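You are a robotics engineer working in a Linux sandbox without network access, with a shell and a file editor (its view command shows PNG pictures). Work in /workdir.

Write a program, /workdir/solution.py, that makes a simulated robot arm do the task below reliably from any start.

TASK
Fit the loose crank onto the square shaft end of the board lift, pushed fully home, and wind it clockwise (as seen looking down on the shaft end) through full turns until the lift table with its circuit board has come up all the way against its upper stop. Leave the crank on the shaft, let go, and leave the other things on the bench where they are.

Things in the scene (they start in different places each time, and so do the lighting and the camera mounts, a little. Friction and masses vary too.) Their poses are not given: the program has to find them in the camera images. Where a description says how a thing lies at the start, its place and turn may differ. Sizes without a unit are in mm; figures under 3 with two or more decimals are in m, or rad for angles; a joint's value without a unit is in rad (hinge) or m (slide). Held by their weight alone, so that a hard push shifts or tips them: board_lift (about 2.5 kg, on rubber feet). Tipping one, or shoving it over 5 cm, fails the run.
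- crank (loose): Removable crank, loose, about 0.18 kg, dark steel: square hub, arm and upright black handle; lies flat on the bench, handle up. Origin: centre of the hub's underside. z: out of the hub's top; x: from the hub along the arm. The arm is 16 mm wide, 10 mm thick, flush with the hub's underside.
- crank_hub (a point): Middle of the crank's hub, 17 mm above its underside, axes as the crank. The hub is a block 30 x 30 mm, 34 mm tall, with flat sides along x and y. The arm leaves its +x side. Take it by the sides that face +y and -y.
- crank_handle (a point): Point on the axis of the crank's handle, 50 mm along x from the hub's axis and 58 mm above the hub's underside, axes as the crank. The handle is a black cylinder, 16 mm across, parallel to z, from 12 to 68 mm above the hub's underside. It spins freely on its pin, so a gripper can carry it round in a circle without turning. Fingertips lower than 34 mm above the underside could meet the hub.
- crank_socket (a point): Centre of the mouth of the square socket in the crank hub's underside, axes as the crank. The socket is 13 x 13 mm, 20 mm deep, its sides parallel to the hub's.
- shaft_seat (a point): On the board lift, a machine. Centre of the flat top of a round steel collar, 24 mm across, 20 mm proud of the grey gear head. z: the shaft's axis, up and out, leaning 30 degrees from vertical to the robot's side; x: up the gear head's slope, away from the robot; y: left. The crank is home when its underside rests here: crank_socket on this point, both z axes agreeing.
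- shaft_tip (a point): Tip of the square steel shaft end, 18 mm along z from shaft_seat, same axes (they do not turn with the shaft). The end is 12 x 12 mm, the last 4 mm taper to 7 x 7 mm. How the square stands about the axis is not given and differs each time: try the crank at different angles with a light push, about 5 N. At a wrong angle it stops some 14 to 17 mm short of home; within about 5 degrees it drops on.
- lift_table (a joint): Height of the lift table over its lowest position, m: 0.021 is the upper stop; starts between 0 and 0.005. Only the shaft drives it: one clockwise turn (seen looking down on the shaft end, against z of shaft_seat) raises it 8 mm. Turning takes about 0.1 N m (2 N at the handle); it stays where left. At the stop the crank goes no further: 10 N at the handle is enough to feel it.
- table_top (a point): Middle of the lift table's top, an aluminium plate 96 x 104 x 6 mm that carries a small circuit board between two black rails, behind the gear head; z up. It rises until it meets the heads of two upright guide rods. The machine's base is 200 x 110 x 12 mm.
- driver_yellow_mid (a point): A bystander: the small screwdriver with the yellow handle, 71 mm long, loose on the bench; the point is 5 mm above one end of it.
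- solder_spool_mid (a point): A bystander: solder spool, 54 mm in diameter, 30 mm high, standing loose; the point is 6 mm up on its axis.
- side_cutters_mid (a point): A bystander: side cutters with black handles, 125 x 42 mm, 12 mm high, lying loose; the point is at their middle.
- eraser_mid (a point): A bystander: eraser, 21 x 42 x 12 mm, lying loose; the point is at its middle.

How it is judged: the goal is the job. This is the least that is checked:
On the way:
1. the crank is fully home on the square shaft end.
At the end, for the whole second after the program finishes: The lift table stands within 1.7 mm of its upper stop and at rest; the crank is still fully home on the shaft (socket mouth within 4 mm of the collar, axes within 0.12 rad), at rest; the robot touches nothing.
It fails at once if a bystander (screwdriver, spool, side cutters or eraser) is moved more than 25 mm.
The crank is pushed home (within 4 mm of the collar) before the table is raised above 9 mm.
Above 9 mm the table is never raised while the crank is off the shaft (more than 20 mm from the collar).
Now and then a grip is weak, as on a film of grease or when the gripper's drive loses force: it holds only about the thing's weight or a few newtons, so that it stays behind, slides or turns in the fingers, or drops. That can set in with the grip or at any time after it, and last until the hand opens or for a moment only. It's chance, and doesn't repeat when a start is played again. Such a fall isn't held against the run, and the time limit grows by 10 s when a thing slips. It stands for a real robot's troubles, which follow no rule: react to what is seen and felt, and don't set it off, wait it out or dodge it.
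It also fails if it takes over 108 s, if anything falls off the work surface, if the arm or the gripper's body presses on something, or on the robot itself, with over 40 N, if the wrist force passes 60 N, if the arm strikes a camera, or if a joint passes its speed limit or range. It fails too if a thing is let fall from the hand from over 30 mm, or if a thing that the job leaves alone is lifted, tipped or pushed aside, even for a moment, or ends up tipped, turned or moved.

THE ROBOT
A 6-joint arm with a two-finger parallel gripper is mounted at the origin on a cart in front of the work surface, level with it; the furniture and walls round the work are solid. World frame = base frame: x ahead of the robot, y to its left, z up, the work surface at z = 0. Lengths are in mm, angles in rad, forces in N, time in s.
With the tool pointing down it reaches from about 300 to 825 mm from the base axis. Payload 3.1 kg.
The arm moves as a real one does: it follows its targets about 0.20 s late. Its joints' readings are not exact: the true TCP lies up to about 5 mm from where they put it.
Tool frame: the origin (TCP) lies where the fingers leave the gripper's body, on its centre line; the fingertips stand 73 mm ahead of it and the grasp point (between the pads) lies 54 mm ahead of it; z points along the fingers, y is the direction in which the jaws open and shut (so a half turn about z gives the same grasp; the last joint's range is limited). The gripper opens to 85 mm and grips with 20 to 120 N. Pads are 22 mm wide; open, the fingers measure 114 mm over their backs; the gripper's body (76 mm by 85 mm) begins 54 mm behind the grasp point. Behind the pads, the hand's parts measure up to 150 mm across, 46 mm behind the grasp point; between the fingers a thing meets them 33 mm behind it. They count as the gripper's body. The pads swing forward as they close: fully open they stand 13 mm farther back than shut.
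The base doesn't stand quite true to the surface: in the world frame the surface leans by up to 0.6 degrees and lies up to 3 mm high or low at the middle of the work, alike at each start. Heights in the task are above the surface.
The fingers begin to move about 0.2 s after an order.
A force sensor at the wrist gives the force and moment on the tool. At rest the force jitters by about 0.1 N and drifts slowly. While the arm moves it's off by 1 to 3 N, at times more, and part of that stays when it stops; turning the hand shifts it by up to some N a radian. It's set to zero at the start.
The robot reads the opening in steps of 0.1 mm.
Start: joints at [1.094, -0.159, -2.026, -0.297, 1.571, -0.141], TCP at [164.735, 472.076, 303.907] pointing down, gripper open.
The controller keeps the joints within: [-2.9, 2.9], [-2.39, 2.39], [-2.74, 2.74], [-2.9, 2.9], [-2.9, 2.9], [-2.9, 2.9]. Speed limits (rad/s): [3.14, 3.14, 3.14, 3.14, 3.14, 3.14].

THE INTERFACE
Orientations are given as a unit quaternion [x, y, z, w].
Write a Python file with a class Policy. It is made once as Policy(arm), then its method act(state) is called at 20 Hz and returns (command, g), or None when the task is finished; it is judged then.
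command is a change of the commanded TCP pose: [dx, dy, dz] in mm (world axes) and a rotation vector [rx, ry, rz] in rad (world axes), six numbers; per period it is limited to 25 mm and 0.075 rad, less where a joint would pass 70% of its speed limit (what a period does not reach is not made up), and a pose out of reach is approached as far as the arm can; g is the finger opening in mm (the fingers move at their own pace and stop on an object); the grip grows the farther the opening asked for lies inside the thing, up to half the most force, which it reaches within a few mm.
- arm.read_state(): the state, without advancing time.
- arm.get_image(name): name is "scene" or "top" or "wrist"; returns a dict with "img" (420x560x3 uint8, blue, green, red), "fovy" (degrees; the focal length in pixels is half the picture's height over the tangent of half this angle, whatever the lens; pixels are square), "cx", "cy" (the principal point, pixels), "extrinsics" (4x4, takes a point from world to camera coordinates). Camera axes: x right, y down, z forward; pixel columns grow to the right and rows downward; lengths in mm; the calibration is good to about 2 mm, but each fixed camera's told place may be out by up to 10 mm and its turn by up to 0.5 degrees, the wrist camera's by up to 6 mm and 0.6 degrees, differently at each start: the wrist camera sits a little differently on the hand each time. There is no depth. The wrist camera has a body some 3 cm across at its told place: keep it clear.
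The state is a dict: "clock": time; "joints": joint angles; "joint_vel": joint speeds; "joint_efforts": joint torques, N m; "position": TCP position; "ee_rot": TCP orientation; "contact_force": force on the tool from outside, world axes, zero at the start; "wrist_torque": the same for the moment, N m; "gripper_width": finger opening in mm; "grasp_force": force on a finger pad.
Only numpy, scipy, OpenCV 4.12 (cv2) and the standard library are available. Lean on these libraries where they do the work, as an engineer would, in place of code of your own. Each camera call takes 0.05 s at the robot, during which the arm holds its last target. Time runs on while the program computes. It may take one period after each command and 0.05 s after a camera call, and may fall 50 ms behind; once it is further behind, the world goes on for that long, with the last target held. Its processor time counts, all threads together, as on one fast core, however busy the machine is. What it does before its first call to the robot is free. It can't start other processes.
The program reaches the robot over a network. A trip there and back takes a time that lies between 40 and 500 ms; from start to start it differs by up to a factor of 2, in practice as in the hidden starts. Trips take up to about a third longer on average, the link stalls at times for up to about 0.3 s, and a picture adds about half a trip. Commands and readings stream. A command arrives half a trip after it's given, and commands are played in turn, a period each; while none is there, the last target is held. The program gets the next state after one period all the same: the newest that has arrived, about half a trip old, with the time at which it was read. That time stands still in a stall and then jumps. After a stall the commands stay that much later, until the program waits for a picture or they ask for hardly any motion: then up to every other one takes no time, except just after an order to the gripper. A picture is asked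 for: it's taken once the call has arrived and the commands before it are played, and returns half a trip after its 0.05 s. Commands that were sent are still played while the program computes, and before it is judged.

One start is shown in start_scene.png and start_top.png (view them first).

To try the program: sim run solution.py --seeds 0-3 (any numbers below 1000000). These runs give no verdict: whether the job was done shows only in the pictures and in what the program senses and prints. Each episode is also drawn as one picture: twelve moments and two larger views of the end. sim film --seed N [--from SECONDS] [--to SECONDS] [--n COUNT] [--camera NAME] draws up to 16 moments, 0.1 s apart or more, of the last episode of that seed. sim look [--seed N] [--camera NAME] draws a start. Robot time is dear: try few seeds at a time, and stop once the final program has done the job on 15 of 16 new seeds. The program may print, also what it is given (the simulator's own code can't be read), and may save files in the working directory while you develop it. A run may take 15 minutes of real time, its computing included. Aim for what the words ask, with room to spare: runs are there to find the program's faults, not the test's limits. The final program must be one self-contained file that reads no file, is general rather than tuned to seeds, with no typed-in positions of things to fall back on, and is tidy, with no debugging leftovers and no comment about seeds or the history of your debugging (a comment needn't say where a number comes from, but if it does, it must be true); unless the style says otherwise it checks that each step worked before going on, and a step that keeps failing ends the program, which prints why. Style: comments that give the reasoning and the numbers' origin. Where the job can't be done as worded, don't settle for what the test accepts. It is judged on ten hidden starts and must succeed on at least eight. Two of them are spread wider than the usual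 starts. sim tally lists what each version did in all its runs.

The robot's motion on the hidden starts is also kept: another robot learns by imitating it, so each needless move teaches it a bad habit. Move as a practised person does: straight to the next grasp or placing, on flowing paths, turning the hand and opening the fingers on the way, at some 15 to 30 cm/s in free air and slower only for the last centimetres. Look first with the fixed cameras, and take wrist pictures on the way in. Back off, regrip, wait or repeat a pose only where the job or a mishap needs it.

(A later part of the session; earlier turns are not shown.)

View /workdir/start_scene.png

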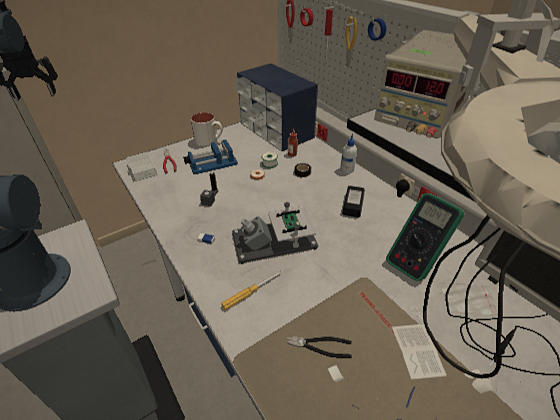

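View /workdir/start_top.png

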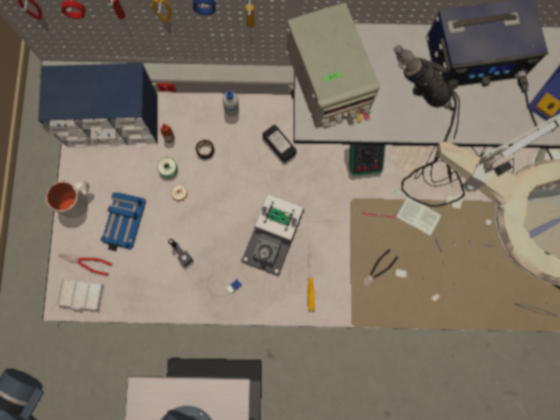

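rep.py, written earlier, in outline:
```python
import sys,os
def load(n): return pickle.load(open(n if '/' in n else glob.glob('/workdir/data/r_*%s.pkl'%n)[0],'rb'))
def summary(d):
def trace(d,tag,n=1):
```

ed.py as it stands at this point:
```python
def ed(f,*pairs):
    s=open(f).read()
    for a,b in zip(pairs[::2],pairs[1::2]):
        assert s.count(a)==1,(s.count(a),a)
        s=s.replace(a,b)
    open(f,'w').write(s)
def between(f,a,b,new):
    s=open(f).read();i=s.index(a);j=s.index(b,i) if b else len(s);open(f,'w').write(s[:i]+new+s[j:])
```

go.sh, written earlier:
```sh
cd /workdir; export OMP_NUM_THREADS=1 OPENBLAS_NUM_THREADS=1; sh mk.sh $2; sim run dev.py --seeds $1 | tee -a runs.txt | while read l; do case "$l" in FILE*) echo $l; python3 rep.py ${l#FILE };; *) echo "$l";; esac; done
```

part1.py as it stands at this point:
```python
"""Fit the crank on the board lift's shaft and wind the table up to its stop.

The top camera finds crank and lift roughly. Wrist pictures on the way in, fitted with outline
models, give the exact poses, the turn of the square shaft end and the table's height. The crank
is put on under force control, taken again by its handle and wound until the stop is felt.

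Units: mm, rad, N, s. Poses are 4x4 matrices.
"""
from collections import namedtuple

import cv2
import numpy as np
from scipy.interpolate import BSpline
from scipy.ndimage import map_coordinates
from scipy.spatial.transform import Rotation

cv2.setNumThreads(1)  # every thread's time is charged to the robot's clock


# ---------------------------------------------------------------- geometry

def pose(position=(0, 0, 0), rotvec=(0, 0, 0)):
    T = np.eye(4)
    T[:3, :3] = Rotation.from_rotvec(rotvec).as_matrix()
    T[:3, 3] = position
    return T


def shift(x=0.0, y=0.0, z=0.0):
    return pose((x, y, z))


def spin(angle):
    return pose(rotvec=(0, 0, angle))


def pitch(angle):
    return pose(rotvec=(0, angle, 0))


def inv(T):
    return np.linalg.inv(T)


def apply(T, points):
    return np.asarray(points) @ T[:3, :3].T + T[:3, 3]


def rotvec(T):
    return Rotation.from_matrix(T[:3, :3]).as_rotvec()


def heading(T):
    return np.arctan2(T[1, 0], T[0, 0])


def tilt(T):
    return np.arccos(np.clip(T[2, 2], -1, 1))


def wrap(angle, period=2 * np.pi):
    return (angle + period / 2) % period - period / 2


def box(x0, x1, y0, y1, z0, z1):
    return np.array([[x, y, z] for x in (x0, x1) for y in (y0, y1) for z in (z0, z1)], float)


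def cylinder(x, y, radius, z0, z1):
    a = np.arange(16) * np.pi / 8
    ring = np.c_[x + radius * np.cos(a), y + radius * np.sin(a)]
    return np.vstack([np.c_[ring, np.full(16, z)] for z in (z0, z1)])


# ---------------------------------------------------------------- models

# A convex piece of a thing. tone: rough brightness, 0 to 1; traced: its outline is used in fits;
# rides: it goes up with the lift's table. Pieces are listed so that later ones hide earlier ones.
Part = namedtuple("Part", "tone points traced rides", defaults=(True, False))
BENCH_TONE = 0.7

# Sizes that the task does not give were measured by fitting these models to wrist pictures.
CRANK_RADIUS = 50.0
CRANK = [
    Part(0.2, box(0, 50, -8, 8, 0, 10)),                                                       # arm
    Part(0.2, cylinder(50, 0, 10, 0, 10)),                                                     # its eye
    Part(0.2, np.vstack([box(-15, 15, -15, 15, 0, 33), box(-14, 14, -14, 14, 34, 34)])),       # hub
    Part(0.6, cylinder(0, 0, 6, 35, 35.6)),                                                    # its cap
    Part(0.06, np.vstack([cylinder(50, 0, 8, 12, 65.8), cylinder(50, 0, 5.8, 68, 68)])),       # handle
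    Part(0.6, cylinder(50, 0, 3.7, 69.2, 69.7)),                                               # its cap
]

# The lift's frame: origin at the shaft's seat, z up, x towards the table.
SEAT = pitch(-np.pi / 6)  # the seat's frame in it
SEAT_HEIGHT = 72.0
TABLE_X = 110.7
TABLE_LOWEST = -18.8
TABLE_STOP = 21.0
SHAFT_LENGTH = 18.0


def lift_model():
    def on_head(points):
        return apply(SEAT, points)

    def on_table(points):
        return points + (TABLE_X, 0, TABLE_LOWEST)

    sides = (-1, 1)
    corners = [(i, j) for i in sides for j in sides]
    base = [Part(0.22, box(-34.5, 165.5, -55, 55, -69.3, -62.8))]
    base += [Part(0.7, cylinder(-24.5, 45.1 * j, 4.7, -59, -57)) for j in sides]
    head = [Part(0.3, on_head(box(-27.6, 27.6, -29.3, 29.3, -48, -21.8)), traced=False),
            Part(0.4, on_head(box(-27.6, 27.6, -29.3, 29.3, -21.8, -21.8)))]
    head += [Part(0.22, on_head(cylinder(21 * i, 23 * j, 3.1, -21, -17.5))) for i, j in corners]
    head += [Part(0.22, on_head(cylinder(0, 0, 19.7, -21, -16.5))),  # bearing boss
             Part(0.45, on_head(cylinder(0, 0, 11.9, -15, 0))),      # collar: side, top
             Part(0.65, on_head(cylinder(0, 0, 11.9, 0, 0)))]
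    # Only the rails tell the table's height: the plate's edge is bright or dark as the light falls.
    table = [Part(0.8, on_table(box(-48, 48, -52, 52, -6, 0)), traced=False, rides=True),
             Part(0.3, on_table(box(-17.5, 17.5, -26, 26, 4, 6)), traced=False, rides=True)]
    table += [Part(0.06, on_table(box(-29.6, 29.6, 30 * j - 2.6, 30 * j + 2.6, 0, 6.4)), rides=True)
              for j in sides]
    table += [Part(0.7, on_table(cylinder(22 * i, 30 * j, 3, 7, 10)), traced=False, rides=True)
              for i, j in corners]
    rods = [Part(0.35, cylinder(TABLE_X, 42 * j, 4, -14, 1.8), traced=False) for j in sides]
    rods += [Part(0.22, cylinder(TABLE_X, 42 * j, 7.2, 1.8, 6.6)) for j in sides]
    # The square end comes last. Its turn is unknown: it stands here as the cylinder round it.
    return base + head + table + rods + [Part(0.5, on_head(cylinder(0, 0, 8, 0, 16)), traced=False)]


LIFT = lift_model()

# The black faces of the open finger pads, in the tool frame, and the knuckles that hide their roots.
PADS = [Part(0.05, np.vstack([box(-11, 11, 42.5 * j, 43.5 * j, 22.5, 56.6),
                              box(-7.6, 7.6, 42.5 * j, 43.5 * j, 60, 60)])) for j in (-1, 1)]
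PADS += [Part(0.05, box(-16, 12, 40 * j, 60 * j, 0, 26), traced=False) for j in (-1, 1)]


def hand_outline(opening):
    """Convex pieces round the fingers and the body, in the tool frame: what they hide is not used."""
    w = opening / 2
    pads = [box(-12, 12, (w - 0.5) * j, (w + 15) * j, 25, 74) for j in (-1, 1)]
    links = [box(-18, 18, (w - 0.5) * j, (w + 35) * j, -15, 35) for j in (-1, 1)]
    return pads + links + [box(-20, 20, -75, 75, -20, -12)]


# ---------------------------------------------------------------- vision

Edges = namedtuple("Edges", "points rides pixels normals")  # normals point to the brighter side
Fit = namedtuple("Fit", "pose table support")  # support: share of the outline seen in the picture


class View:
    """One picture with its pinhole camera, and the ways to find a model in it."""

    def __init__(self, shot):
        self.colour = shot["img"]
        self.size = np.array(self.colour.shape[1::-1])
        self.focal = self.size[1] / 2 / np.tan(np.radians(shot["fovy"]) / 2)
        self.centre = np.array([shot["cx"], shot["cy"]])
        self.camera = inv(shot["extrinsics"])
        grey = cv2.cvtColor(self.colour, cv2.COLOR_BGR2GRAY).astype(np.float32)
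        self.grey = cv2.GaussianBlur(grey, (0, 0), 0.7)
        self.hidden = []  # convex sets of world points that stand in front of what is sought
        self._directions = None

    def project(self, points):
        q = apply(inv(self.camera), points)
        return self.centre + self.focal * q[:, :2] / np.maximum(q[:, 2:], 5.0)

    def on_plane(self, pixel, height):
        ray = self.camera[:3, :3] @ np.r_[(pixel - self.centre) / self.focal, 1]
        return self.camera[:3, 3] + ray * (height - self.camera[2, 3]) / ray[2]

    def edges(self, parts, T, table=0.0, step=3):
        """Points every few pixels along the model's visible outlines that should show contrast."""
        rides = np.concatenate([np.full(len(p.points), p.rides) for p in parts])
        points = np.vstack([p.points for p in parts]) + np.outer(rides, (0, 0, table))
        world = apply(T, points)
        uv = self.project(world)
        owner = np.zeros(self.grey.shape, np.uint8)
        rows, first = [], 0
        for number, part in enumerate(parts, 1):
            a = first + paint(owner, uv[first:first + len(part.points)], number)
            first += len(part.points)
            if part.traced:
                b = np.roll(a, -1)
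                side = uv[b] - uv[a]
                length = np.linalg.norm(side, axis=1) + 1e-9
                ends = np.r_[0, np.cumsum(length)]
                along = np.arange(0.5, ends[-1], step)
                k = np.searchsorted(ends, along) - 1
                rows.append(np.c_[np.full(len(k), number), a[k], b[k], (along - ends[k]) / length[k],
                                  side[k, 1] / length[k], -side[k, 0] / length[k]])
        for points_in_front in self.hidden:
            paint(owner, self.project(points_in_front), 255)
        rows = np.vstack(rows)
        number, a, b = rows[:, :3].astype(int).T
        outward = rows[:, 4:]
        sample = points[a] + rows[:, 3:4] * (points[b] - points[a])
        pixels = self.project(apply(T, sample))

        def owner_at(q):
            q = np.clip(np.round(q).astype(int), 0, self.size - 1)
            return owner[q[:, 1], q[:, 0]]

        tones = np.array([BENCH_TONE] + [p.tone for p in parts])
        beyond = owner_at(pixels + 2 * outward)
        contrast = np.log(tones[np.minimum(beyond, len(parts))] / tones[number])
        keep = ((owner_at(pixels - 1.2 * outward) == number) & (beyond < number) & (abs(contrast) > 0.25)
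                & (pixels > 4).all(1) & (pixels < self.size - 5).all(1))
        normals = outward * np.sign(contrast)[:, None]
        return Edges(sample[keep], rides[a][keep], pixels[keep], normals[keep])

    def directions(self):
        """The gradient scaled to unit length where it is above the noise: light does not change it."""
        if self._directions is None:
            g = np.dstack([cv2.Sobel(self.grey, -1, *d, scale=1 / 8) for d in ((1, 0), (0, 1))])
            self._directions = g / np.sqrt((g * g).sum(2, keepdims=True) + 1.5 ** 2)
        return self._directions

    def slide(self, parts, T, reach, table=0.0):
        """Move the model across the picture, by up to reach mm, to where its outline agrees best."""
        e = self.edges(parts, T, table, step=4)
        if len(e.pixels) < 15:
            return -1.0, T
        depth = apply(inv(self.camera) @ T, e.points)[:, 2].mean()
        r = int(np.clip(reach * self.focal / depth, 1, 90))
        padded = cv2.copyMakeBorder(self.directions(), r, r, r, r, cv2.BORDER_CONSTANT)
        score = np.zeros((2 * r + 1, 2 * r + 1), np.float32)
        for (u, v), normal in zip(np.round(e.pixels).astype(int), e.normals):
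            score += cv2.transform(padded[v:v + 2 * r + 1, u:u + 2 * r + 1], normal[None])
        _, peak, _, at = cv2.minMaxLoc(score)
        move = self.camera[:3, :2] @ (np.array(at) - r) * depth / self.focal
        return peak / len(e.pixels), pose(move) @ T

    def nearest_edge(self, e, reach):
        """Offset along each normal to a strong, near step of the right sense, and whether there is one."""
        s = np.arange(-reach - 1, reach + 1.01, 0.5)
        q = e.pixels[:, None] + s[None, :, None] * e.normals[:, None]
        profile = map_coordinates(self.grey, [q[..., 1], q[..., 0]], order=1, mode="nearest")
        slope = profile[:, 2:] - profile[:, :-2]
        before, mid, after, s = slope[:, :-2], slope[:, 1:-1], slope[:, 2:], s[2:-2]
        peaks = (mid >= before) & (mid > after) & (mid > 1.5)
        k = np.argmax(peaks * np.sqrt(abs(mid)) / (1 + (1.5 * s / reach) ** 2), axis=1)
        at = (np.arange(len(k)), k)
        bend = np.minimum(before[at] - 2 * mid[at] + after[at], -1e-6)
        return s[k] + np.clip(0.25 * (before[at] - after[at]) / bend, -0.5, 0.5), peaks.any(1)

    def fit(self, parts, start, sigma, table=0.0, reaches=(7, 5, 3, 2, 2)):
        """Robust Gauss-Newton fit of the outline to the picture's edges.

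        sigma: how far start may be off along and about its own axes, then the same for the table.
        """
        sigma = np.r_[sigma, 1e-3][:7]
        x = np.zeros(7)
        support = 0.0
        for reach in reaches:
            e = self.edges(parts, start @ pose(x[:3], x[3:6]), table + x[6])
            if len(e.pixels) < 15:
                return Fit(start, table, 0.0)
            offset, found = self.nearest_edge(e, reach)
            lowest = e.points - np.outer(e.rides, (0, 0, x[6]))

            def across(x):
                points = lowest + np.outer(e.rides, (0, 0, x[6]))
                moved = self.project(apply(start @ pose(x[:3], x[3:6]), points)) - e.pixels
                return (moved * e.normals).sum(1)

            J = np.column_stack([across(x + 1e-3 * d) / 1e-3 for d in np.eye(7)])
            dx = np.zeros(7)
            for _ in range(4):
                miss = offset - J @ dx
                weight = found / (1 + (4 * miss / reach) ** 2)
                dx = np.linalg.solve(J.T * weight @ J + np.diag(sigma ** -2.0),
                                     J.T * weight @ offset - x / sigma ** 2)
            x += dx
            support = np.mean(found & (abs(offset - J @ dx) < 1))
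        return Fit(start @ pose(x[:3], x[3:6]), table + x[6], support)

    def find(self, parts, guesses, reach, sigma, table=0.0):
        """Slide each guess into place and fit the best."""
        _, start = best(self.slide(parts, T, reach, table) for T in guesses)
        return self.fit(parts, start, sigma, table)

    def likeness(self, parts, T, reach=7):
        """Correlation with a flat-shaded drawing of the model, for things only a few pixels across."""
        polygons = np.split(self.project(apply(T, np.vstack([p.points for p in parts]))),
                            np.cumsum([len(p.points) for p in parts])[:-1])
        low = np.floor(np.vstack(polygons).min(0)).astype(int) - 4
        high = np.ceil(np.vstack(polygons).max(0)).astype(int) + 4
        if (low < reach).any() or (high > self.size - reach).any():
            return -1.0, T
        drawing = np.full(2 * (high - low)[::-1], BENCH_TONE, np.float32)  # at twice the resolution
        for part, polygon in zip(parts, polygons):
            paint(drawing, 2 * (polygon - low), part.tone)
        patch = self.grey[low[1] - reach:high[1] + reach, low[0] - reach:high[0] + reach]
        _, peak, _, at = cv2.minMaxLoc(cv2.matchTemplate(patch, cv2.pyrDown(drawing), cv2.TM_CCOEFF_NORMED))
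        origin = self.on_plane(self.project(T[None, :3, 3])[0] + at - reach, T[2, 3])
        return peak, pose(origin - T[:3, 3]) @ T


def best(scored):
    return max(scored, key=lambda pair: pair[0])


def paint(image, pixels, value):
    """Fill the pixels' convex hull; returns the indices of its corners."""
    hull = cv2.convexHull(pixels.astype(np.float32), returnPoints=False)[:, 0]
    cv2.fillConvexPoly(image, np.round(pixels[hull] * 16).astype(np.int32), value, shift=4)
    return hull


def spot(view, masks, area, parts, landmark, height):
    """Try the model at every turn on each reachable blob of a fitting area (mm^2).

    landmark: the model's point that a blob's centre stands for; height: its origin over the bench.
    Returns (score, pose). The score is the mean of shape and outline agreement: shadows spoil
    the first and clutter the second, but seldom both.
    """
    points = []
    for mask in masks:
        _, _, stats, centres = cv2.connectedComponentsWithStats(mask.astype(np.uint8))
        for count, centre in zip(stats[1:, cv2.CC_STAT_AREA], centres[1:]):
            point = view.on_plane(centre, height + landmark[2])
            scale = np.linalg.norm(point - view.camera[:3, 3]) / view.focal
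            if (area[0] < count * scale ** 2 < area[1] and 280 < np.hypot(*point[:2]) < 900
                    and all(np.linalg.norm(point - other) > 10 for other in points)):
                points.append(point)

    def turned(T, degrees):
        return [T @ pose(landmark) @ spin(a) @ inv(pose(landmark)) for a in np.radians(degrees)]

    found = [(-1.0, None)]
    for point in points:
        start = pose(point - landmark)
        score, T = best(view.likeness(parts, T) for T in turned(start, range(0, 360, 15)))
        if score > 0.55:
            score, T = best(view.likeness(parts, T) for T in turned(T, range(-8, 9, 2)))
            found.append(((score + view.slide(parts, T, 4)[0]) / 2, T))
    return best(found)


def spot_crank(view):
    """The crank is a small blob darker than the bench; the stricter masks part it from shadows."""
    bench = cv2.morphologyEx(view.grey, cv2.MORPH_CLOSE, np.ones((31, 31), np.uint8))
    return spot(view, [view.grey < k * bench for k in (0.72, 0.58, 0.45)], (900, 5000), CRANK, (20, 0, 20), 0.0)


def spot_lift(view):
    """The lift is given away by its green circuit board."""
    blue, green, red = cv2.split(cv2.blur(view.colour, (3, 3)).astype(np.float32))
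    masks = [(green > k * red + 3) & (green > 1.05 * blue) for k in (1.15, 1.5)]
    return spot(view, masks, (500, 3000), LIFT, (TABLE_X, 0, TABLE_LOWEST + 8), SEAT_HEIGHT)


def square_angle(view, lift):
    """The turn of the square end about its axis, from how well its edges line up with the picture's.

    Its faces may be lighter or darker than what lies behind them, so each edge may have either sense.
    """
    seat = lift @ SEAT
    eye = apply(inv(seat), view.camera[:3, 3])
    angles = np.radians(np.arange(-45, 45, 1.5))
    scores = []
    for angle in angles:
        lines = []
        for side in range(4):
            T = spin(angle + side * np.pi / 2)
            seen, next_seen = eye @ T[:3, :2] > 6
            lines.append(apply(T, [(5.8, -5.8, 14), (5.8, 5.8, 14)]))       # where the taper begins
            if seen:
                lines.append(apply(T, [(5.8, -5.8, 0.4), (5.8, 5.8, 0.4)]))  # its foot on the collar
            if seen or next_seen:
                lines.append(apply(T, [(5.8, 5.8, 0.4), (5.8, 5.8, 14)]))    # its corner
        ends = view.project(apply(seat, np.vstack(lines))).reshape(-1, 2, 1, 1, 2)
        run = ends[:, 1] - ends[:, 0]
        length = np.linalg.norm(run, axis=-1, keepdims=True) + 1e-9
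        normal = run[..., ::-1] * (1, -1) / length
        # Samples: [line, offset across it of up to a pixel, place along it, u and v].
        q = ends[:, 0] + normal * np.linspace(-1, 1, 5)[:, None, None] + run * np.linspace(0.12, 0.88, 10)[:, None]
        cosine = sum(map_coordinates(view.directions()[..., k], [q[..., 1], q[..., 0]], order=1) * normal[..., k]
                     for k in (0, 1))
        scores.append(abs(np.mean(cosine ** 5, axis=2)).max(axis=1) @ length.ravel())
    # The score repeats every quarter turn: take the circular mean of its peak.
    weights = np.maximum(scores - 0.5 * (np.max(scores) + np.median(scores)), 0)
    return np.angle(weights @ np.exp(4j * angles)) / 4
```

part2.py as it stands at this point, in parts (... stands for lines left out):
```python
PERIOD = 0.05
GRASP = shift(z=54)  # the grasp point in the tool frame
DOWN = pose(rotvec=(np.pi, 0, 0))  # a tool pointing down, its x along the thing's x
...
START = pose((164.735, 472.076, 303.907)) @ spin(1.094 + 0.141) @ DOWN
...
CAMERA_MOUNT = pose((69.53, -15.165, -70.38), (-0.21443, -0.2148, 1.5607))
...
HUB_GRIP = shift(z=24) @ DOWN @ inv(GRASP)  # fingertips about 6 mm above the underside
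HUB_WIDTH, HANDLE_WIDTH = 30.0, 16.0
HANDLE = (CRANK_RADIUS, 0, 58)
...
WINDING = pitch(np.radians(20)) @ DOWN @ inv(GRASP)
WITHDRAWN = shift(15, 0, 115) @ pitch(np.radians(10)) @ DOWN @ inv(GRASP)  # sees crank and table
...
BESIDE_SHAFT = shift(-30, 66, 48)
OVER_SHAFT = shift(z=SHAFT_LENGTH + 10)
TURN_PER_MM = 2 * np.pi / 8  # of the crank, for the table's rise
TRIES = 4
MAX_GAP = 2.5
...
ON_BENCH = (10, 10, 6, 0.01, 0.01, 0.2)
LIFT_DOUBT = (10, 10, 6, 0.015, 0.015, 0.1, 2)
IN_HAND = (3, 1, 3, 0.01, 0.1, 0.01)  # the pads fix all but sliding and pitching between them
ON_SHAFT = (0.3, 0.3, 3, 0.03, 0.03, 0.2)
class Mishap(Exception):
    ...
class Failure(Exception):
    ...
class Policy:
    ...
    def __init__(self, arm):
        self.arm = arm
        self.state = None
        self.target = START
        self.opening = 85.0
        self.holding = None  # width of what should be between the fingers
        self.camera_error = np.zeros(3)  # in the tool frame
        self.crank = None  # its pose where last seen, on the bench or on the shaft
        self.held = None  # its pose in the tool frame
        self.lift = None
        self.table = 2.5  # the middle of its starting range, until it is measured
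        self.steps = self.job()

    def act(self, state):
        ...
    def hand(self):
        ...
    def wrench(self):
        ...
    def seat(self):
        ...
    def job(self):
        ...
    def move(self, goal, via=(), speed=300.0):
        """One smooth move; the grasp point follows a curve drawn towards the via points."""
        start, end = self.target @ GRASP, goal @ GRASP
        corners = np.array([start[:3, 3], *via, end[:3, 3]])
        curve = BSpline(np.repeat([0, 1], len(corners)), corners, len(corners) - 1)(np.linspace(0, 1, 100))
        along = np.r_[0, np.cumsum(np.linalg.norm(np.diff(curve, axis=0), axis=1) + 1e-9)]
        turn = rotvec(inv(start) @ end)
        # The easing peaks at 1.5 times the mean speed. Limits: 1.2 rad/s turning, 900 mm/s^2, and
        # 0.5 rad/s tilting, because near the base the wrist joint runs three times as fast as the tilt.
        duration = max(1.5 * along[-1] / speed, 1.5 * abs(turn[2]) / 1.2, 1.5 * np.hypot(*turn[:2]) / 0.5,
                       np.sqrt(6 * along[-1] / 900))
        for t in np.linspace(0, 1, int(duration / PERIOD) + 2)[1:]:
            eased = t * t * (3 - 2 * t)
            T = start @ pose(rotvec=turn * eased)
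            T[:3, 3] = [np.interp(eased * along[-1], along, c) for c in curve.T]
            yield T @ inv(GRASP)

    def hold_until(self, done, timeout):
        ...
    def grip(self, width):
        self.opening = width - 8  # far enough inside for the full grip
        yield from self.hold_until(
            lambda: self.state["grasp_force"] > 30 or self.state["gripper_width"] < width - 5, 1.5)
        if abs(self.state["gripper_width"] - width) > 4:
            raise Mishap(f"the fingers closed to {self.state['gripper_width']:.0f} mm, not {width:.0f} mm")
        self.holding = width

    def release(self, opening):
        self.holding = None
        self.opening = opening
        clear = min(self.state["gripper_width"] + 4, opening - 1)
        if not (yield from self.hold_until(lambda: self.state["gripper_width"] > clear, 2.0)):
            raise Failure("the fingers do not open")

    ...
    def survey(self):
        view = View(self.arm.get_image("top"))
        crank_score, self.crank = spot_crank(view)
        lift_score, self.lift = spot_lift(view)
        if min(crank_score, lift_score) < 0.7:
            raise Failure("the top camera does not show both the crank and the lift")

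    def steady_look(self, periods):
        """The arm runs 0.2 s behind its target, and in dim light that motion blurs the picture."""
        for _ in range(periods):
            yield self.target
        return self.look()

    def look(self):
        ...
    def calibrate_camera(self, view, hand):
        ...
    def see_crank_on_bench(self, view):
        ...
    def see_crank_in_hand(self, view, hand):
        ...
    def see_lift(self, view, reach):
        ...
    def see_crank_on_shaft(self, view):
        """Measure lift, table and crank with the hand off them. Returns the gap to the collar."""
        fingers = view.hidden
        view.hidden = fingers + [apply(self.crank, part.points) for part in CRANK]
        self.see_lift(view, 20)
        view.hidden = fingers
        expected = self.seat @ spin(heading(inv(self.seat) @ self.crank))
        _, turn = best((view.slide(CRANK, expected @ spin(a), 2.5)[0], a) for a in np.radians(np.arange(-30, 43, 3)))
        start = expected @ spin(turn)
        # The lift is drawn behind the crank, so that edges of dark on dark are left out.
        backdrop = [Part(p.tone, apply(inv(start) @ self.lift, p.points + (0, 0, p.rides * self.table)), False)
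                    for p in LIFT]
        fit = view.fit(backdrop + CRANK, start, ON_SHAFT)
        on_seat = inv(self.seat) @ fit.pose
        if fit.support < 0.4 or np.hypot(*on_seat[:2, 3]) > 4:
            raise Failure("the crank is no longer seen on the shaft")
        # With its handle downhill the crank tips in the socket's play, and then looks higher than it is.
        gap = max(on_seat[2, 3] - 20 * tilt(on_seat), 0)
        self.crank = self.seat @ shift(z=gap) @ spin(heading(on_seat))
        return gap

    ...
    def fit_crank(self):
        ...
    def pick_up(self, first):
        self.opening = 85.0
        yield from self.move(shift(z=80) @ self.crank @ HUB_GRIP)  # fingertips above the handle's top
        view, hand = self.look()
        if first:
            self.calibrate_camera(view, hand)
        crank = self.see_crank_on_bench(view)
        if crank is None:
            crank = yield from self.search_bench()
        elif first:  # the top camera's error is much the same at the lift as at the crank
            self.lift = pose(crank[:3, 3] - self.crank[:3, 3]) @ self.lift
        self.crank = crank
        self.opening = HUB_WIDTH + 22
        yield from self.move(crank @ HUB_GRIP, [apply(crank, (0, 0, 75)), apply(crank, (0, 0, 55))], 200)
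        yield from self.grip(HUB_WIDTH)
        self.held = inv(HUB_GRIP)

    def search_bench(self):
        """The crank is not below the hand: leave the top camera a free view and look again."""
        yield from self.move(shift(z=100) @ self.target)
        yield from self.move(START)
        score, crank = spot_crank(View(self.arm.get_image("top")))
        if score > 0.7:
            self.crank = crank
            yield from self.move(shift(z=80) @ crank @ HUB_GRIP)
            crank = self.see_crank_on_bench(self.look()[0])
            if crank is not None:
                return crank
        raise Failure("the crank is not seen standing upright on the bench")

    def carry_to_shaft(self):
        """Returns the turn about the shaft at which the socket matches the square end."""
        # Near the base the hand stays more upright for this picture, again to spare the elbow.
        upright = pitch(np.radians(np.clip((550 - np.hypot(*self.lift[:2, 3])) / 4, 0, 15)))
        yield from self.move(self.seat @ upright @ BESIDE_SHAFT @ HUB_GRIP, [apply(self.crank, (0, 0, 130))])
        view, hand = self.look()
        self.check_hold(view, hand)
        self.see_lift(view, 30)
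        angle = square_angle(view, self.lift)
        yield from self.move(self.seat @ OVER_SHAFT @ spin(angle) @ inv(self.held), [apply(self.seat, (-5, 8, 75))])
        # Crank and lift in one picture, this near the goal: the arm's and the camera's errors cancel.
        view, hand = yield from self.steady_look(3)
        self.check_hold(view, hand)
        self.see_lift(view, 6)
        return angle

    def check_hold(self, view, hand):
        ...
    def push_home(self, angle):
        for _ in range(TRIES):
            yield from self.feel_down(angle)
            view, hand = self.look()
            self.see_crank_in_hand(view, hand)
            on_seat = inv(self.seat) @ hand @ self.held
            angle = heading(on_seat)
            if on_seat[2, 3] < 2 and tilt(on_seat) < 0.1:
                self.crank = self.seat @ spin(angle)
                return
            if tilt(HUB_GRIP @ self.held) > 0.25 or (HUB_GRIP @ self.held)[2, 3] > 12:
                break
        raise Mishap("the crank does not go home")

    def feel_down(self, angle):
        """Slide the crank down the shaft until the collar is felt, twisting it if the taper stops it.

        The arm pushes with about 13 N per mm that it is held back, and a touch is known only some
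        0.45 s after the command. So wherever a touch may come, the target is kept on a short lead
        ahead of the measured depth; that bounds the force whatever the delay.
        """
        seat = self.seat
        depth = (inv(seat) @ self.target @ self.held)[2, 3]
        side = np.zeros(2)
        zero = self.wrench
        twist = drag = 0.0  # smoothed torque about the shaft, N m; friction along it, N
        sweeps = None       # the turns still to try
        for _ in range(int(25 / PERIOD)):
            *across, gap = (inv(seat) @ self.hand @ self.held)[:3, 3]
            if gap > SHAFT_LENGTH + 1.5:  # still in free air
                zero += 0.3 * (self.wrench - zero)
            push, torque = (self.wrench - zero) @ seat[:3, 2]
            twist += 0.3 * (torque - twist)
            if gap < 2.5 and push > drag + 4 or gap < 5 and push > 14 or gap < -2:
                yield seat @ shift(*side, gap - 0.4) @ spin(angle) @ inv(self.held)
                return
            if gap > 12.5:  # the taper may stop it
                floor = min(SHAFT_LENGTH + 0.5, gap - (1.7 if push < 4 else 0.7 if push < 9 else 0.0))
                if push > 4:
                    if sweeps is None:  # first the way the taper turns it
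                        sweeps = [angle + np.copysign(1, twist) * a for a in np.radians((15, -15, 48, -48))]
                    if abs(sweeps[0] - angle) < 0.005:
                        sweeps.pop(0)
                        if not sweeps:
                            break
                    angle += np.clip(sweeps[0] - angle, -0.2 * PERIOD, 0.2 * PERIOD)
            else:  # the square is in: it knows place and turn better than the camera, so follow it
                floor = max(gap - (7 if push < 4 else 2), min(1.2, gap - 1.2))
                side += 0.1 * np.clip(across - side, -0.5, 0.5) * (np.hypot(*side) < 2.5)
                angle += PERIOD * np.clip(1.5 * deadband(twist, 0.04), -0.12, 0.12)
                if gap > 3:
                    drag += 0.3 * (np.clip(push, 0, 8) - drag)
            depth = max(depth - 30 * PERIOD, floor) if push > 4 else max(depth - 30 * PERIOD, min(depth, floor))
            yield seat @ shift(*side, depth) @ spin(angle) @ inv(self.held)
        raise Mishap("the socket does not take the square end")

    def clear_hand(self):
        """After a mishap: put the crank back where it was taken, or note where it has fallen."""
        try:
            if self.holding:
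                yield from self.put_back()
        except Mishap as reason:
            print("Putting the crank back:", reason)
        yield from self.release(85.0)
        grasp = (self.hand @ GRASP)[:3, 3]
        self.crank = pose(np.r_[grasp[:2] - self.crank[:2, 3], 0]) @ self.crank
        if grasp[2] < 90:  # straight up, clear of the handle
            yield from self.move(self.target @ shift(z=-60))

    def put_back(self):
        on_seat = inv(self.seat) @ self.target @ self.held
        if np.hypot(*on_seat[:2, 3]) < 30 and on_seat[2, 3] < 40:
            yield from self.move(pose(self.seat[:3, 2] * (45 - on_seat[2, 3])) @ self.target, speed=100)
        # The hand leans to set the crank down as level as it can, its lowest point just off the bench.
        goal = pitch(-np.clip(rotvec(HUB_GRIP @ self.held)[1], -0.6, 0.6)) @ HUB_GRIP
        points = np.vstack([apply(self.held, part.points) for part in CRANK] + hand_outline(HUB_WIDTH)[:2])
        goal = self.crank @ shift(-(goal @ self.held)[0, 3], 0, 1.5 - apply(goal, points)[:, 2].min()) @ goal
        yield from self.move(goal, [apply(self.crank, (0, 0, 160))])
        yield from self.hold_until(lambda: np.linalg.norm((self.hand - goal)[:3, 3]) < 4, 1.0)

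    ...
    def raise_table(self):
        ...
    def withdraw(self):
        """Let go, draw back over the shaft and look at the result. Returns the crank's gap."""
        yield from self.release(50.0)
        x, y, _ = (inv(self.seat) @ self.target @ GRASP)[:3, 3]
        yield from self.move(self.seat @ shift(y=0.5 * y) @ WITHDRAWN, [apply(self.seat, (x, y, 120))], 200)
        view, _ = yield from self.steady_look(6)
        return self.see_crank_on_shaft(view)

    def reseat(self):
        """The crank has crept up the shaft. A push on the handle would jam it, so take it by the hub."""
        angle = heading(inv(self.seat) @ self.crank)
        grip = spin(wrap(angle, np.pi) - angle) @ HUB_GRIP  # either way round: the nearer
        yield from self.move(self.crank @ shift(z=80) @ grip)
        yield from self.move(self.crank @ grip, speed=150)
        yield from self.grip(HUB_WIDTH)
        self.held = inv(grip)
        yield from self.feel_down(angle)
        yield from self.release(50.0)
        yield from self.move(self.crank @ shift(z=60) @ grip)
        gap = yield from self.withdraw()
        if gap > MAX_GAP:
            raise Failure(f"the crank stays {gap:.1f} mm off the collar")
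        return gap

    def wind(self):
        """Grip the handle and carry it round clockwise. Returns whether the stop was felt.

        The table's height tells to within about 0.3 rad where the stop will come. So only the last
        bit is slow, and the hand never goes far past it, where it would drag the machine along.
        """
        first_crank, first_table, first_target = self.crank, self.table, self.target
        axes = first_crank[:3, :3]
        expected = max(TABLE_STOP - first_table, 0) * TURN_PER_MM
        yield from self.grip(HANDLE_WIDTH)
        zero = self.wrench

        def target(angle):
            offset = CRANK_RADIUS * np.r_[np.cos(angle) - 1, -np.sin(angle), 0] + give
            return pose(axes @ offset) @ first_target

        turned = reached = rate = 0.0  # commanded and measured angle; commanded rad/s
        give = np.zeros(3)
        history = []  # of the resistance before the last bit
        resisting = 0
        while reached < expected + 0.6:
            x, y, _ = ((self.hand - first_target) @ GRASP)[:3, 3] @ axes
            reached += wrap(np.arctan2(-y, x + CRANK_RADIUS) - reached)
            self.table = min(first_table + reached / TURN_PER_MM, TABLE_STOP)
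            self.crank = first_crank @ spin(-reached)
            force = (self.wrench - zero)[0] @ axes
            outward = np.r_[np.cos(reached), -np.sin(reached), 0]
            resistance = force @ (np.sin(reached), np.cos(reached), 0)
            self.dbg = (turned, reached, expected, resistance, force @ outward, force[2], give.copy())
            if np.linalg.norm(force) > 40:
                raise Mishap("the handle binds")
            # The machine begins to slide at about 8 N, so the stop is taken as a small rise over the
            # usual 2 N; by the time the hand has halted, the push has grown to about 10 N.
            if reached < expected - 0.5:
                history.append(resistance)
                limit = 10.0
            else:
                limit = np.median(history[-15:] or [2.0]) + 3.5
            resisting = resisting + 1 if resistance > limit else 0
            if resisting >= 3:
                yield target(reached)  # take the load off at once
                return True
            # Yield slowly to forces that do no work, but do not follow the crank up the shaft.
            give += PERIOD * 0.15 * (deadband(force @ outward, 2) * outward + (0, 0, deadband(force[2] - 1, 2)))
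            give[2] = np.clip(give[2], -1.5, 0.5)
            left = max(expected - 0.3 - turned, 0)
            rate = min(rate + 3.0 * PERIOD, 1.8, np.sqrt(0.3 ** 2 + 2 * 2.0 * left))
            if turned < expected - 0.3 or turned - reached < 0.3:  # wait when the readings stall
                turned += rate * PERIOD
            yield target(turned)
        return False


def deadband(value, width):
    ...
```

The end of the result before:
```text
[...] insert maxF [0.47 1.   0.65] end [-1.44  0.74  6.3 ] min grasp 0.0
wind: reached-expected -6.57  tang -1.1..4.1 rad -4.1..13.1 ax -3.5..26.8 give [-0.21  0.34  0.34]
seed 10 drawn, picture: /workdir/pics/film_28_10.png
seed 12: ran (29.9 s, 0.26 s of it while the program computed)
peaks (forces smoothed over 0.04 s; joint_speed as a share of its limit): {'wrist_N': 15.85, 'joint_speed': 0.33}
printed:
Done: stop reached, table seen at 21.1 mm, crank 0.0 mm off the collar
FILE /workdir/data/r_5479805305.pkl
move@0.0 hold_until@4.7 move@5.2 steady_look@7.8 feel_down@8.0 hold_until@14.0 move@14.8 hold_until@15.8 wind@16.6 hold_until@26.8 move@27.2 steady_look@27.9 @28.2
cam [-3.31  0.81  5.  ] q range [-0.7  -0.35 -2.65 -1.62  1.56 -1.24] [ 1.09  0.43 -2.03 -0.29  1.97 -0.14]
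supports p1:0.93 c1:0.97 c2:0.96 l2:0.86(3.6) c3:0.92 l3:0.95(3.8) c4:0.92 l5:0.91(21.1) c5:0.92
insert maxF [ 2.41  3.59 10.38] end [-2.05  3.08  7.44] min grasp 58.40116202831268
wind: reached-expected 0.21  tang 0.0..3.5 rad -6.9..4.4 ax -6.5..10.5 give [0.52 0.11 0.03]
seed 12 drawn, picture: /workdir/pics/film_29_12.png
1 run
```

```bash
cd /workdir; export OMP_NUM_THREADS=1 OPENBLAS_NUM_THREADS=1; python3 - <<'E'
from rep import *
ims=pictures(load('8044162'))[1:4]+pictures(load('0484110'))+pictures(load('8169104'))[3:6]
tile(ims,3)
d=load('8169104');d['log']=[l for l in d['log'] if 17.4<l[1]['clock']<19.2];trace(d,'',2)
E
sim film --seed 9 --from 5.6 --to 7.4 --n 8
```

View /workdir/m.png

```text
17.45 [ 5.8   5.16 14.45  3.26  4.58  4.43] [-0.66  0.13  0.5 ] z -3.23 w 14.2 59
17.56 [ 5.98  5.35 14.45  3.86  5.62  2.61] [-0.64  0.17  0.5 ] z -2.93 w 14.2 59
17.66 [ 6.16  5.53 14.45  3.36  5.49  2.17] [-0.61  0.21  0.5 ] z -2.61 w 14.2 59
17.76 [ 6.34  5.71 14.45  2.88  7.34  1.42] [-0.56  0.25  0.5 ] z -2.25 w 14.2 59
17.86 [ 6.52  5.9  14.45  3.58  9.31  0.09] [-0.49  0.29  0.5 ] z -1.91 w 14.2 59
17.95 [ 6.7   6.07 14.45  2.91  9.4  -1.58] [-0.38  0.33  0.5 ] z -1.71 w 14.2 59
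18.06 [ 6.88  6.27 14.45  2.94  5.67 -3.51] [-0.29  0.34  0.48] z -1.71 w 14.2 59
18.15 [ 7.06  6.44 14.45  2.96  5.64 -3.35] [-0.24  0.34  0.44] z -1.70 w 14.2 59
18.26 [ 7.24  6.7  14.45 -0.2  -1.58 -1.26] [-0.21  0.34  0.42] z -3.93 w 19.0 1
18.36 [ 7.42  6.9  14.45  0.57 -0.59 -1.84] [-0.21  0.34  0.42] z -5.45 w 19.0 0
18.46 [ 7.6   7.12 14.45 -0.7  -0.23 -1.31] [-0.21  0.34  0.4 ] z -5.40 w 19.0 0
18.56 [ 7.78  7.29 14.45 -0.64 -0.05 -1.57] [-0.21  0.34  0.39] z -4.35 w 19.0 0
18.66 [ 7.96  7.45 14.45 -0.57 -0.18 -1.94] [-0.21  0.34  0.38] z -3.62 w 19.0 0
18.76 [ 8.14  7.62 14.45 -1.1  -0.64 -2.15] [-0.21  0.34  0.37] z -3.22 w 19.0 0
18.86 [ 8.32  7.8  14.45 -1.21 -0.8  -2.56] [-0.21  0.34  0.35] z -2.96 w 19.0 0
18.96 hold_until [-56.6  -14.71  36.18] [-42.31 -38.02  36.51] -0.2 -0.2 F [ 1.77  1.56 -1.24] w 8.4 0
19.06 hold_until [-56.6  -14.71  36.18] [-48.32 -32.1   36.64] -0.2 -0.4 F [ 1.49  2.04 -0.74] w 8.1 0
19.16 hold_until [-56.6  -14.71  36.18] [-52.65 -24.08  36.45] -0.2 -0.4 F [ 0.67  2.15 -1.11] w 8.1 0
picture: /workdir/pics/part_1_9.png
```

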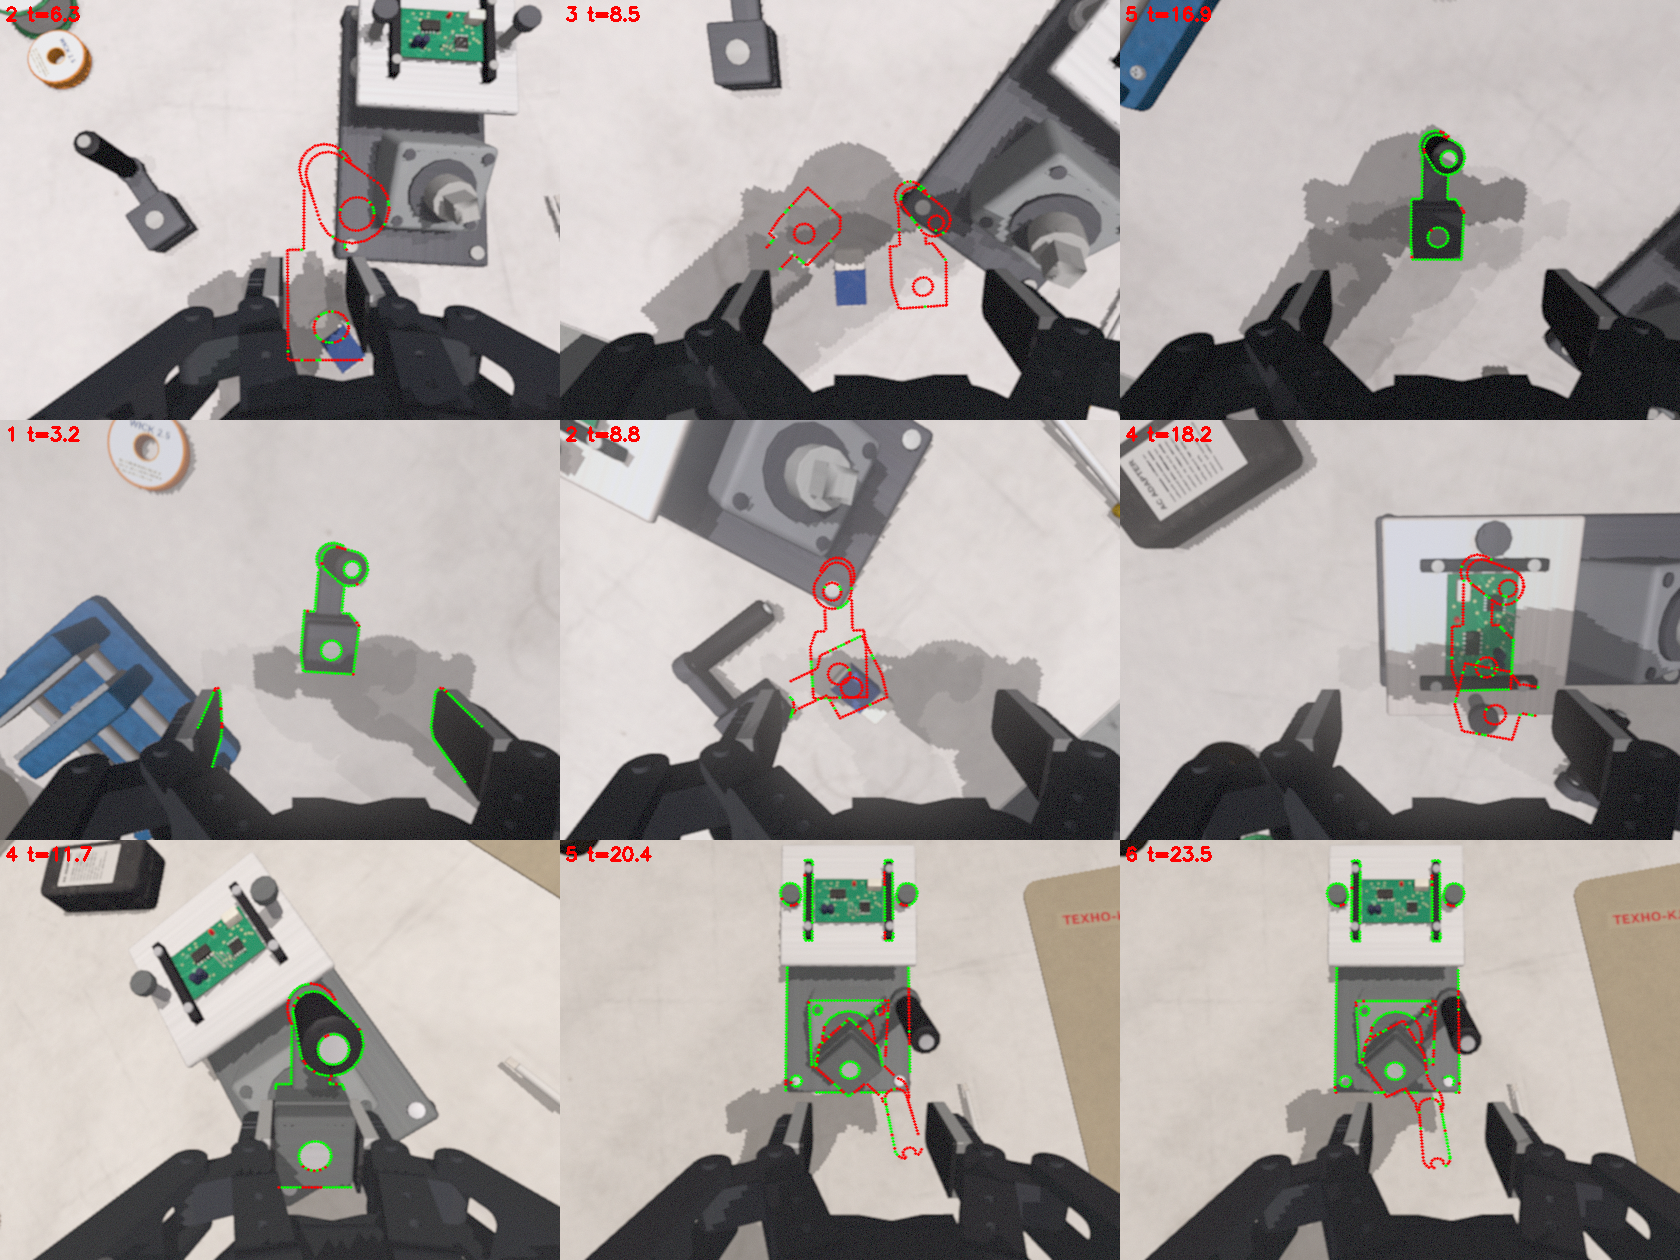

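```bash
cd /workdir; export OMP_NUM_THREADS=1 OPENBLAS_NUM_THREADS=1; python3 - <<'E'
from ed import *
ed('part1.py','''        for points_in_front in self.hidden:
            paint(owner, self.project(points_in_front), 255)
''','''        owner[self.covered()] = 255
''','''    def edges(self''','''    def covered(self):
        mask = np.zeros(self.grey.shape, np.uint8)
        for points in self.hidden:
            paint(mask, self.project(points), 1)
        return mask > 0

    def edges(self''',
'''    def slide(self, parts, T, reach, table=0.0):
        """Move the model across the picture, by up to reach mm, to where its outline agrees best."""
''','''    def slide(self, parts, T, reach, table=0.0, prior=40):
        """Move the model across the picture, by up to reach mm, to where its outline agrees best.

        Returns (mean agreement, pose). The mean counts some extra points as not agreeing, so that a
        pose cannot win by hiding most of the model.
        """
''','return peak / len(e.pixels),','return peak / (len(e.pixels) + prior),','view.slide(parts, T, 4)[0]','view.slide(parts, T, 4, prior=0)[0]',
'connectedComponentsWithStats(mask.astype(np.uint8))','connectedComponentsWithStats((mask & ~view.covered()).astype(np.uint8))')
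ed('part2.py','''        crank_score, self.crank = spot_crank(view)
        lift_score, self.lift = spot_lift(view)
        if min(crank_score, lift_score) < 0.7:
            raise Failure("the top camera does not show both the crank and the lift")
''','''        score, self.lift = spot_lift(view)
        if score < 0.6:
            raise Failure("the top camera does not show the lift")
        self.see_crank_from_top(view)

    def see_crank_from_top(self, view):
        view.hidden = [apply(self.lift, np.vstack([part.points for part in LIFT]))]  # its rails look much alike
        score, self.crank = spot_crank(view)
        if score < 0.7:
            raise Failure("the top camera does not show the crank standing upright on the bench")
''','''        turn = rotvec(inv(start) @ end)
''','''        turn = rotvec(inv(start) @ end)
        if abs(heading(end) - heading(start)) > np.pi:  # the last joint cannot pass the half turn
            turn *= 1 - 2 * np.pi / np.linalg.norm(turn)
''','''        yield from self.hold_until(
            lambda: self.state["grasp_force"] > 30 or self.state["gripper_width"] < width - 5, 1.5)
''','''        firm = yield from self.hold_until(
            lambda: self.state["grasp_force"] > 30 or self.state["gripper_width"] < width - 5, 1.6)
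''','''        self.holding = width
''','''        if not firm:
            raise Mishap("the grip is weak")
        self.holding = width
''','''        expected = self.seat @ spin(heading(inv(self.seat) @ self.crank))
        _, turn = best((view.slide(CRANK, expected @ spin(a), 2.5)[0], a) for a in np.radians(np.arange(-30, 43, 3)))
        start = expected @ spin(turn)
''','''        _, turn = best((view.slide(CRANK, self.seat @ spin(a), 3)[0], a) for a in np.radians(np.arange(0, 360, 4)))
        start = self.seat @ spin(turn)
''','''        if fit.support < 0.4 or np.hypot''','''        if fit.support < 0.5 or np.hypot''',
'''        yield from self.release(50.0)
        x, y, _''','''        yield from self.release(70.0)
        x, y, _''',
'''        self.opening = 85.0
        yield from self.move(shift(z=80) @ self.crank @ HUB_GRIP)  # fingertips above the handle's top
        view, hand = self.look()
''','''        view, hand = yield from self.look_over_crank()
''','''    def search_bench(self):''','''    def look_over_crank(self):
        if abs(wrap(heading(self.crank) - np.arctan2(self.crank[1, 3], self.crank[0, 3]))) > 2.7:
            raise Failure("the crank points at the robot, beyond the last joint's range")
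        yield from self.move(shift(z=80) @ self.crank @ HUB_GRIP)  # fingertips above the handle's top
        return self.look()

    def search_bench(self):''',
'''            if gap < 2.5 and push > drag + 4 or gap < 5 and push > 14 or gap < -2:
                yield seat @ shift(*side, gap - 0.4) @ spin(angle) @ inv(self.held)
                return
''','''            if gap < 2.5 and push > drag + 4 or gap < 12.5 and push > 14 or gap < -2:
                break
''','''        raise Mishap("the socket does not take the square end")
''','''        yield seat @ shift(*side, gap - 0.4) @ spin(angle) @ inv(self.held)  # keep just a light push
''','''            if tilt(HUB_GRIP @ self.held) > 0.25 or (HUB_GRIP @ self.held)[2, 3] > 12:
                break''','''            if on_seat[2, 3] > 12.5 or tilt(on_seat) > 0.15:  # not on the square: more pushing cannot help
                break''','''            yield from self.feel_down(angle)
            view, hand = self.look()
''','''            yield from self.feel_down(angle)
            view, hand = self.look()  # the feel alone would be fooled by a crank that slid in the fingers
''','''                raise Mishap("the handle binds")
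''','''                raise Mishap("the handle binds")
            weak = weak + 1 if self.state["grasp_force"] < 10 else 0
            if weak > 5:
                raise Mishap("the grip has gone weak")
''','        resisting = 0\n','        resisting = weak = 0  # periods in a row\n')
between('part2.py','        yield from self.move(shift(z=100) @ self.target)','    def carry_to_shaft','''        yield from self.move(START, [(self.target @ GRASP)[:3, 3] + (0, 0, 120)])
        self.see_crank_from_top(View(self.arm.get_image("top")))
        view, _ = yield from self.look_over_crank()
        crank = self.see_crank_on_bench(view)
        if crank is None:
            raise Failure("the wrist camera does not show the crank standing upright on the bench")
        return crank

''')
between('part2.py','    def clear_hand','    def put_back','''    def clear_hand(self):
        """After a mishap: put the crank back where it was taken, if it is still held, and get clear."""
        try:
            if self.holding:
                yield from self.put_back()
        except Mishap as reason:
            print("Putting the crank back:", reason)
        yield from self.release(70.0)
        self.opening = 85.0
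        height = (self.target @ GRASP)[2, 3]
        if height < 90 or np.linalg.norm((self.target @ GRASP - self.lift)[:3, 3]) < 70:
            yield from self.move(self.target @ shift(z=-65))

''')
E
t(){ (echo "SC=$2"; cat inj.py) > inj_.py; echo "== $2"; sh go.sh $1 inj_.py | grep -v -e '^cam' -e '^printed' -e '1 run'; }
t 7 "('carry',0,14,33)"; t 10 "('wind',90,104,19)"; t 13 "('carry',12,22,30.2)"; t 14 "('feel_down',25,32,31)"
```

```text
== ('carry',0,14,33)
seed 7: ran (32.15 s, 0.39 s of it while the program computed)
peaks (forces smoothed over 0.04 s; joint_speed as a share of its limit): {'wrist_N': 11.3, 'joint_speed': 0.41}
Fitting the crank: the crank slipped out of the fingers
Done: stop reached, table seen at 21.2 mm, crank 0.3 mm off the collar
FILE /workdir/data/r_5633622539.pkl
move@0.0 move@3.5 hold_until@4.5 move@5.0 hold_until@6.1 move@6.5 move@7.7 hold_until@8.7 move@9.2 steady_look@11.4 feel_down@11.7 hold_until@15.8 move@16.5 hold_until@17.6 wind@18.2 hold_until@28.9 move@29.3 steady_look@30.1 @30.4
supports p1:0.91 c1:0.95 c2:0.93 c3:0.90 l3:0.83(1.5) c4:0.85 l4:0.98(1.3) c5:0.84 l6:0.93(21.2) c6:0.86
insert maxF [0.65 2.98 0.89] end [-1.03  0.57  6.15] min grasp 0.0
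wind: reached-expected 0.05  tang 0.0..4.9 rad -7.6..5.3 ax -5.2..8.4 give [ 0.55  0.69 -0.69]
seed 7 drawn, picture: /workdir/pics/film_30_7.png
== ('wind',90,104,19)
seed 10: ran (31.69 s, 0.51 s of it while the program computed)
peaks (forces smoothed over 0.04 s; joint_speed as a share of its limit): {'wrist_N': 27.71, 'joint_speed': 0.4}
Winding: the grip has gone weak
Taking the handle again, table at 10.9 mm
Done: stop reached, table seen at 20.9 mm, crank 0.2 mm off the collar
FILE /workdir/data/r_5681765018.pkl
move@0.0 move@3.6 hold_until@4.7 move@5.2 steady_look@7.7 feel_down@7.9 hold_until@11.6 move@12.2 hold_until@13.2 wind@13.8 hold_until@18.4 move@18.8 steady_look@19.6 move@19.9 hold_until@20.9 wind@21.6 hold_until@28.5 move@28.9 steady_look@29.7 @30.0
supports p1:0.94 c1:0.97 c2:0.93 l2:0.87(2.5) c3:0.89 l3:0.94(2.5) c4:0.87 l5:0.83(10.9) c5:0.94 l6:0.93(20.9) c6:0.87
insert maxF [0.52 0.39 0.81] end [-1.32  0.69  5.28] min grasp 0.0
wind: reached-expected 0.19  tang 0.0..4.7 rad -4.5..13.2 ax -5.1..25.1 give [-0.16 -0.05  0.35]
seed 10 drawn, picture: /workdir/pics/film_31_10.png
== ('carry',12,22,30.2)
seed 13: ran (34.31 s, 0.65 s of it while the program computed)
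peaks (forces smoothed over 0.04 s; joint_speed as a share of its limit): {'wrist_N': 17.28, 'joint_speed': 0.42}
Fitting the crank: the crank slipped out of the fingers
Done: stop reached, table seen at 20.6 mm, crank 0.4 mm off the collar
FILE /workdir/data/r_5729465292.pkl
move@0.0 move@3.2 hold_until@4.3 move@4.8 hold_until@6.3 move@6.7 move@8.3 hold_until@10.1 move@10.6 steady_look@13.2 feel_down@13.4 hold_until@17.2 move@17.8 hold_until@18.9 wind@19.5 hold_until@30.9 move@31.4 steady_look@32.2 @32.5
supports p1:0.97 c1:0.95 c2:0.16 c2:0.85 c3:0.93 l3:0.87(0.4) c4:0.89 l4:0.96(0.1) c5:0.89 l6:0.95(20.6) c6:0.89
insert maxF [0.62 0.41 0.53] end [-1.77  0.28  5.35] min grasp 0.0
wind: reached-expected 0.04  tang 0.0..3.3 rad -6.8..7.0 ax -5.9..15.4 give [-0.57 -0.07  0.5 ]
seed 13 drawn, picture: /workdir/pics/film_32_13.png
== ('feel_down',25,32,31)
seed 14: ran (41.31 s, 0.62 s of it while the program computed)
peaks (forces smoothed over 0.04 s; joint_speed as a share of its limit): {'wrist_N': 20.43, 'joint_speed': 0.33}
Done: stop reached, table seen at 21.0 mm, crank 0.0 mm off the collar
FILE /workdir/data/r_5786424732.pkl
move@0.0 move@3.3 hold_until@4.2 move@4.7 steady_look@7.3 feel_down@7.4 hold_until@27.5 move@28.2 hold_until@29.2 wind@29.9 hold_until@38.2 move@38.6 steady_look@39.3 @39.6
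supports p1:0.96 c1:0.93 c2:0.92 l2:0.81(3.4) c3:0.90 l3:0.82(3.2) c4:0.33 l5:0.90(21.0) c5:0.92
insert maxF [ 5.65 10.06 18.37] end [-1.06  5.34 14.55] min grasp 58.509222865104675
wind: reached-expected -0.50  tang -0.3..4.1 rad -5.6..9.1 ax -2.1..15.2 give [0.05 0.45 0.5 ]
seed 14 drawn, picture: /workdir/pics/film_33_14.png
```

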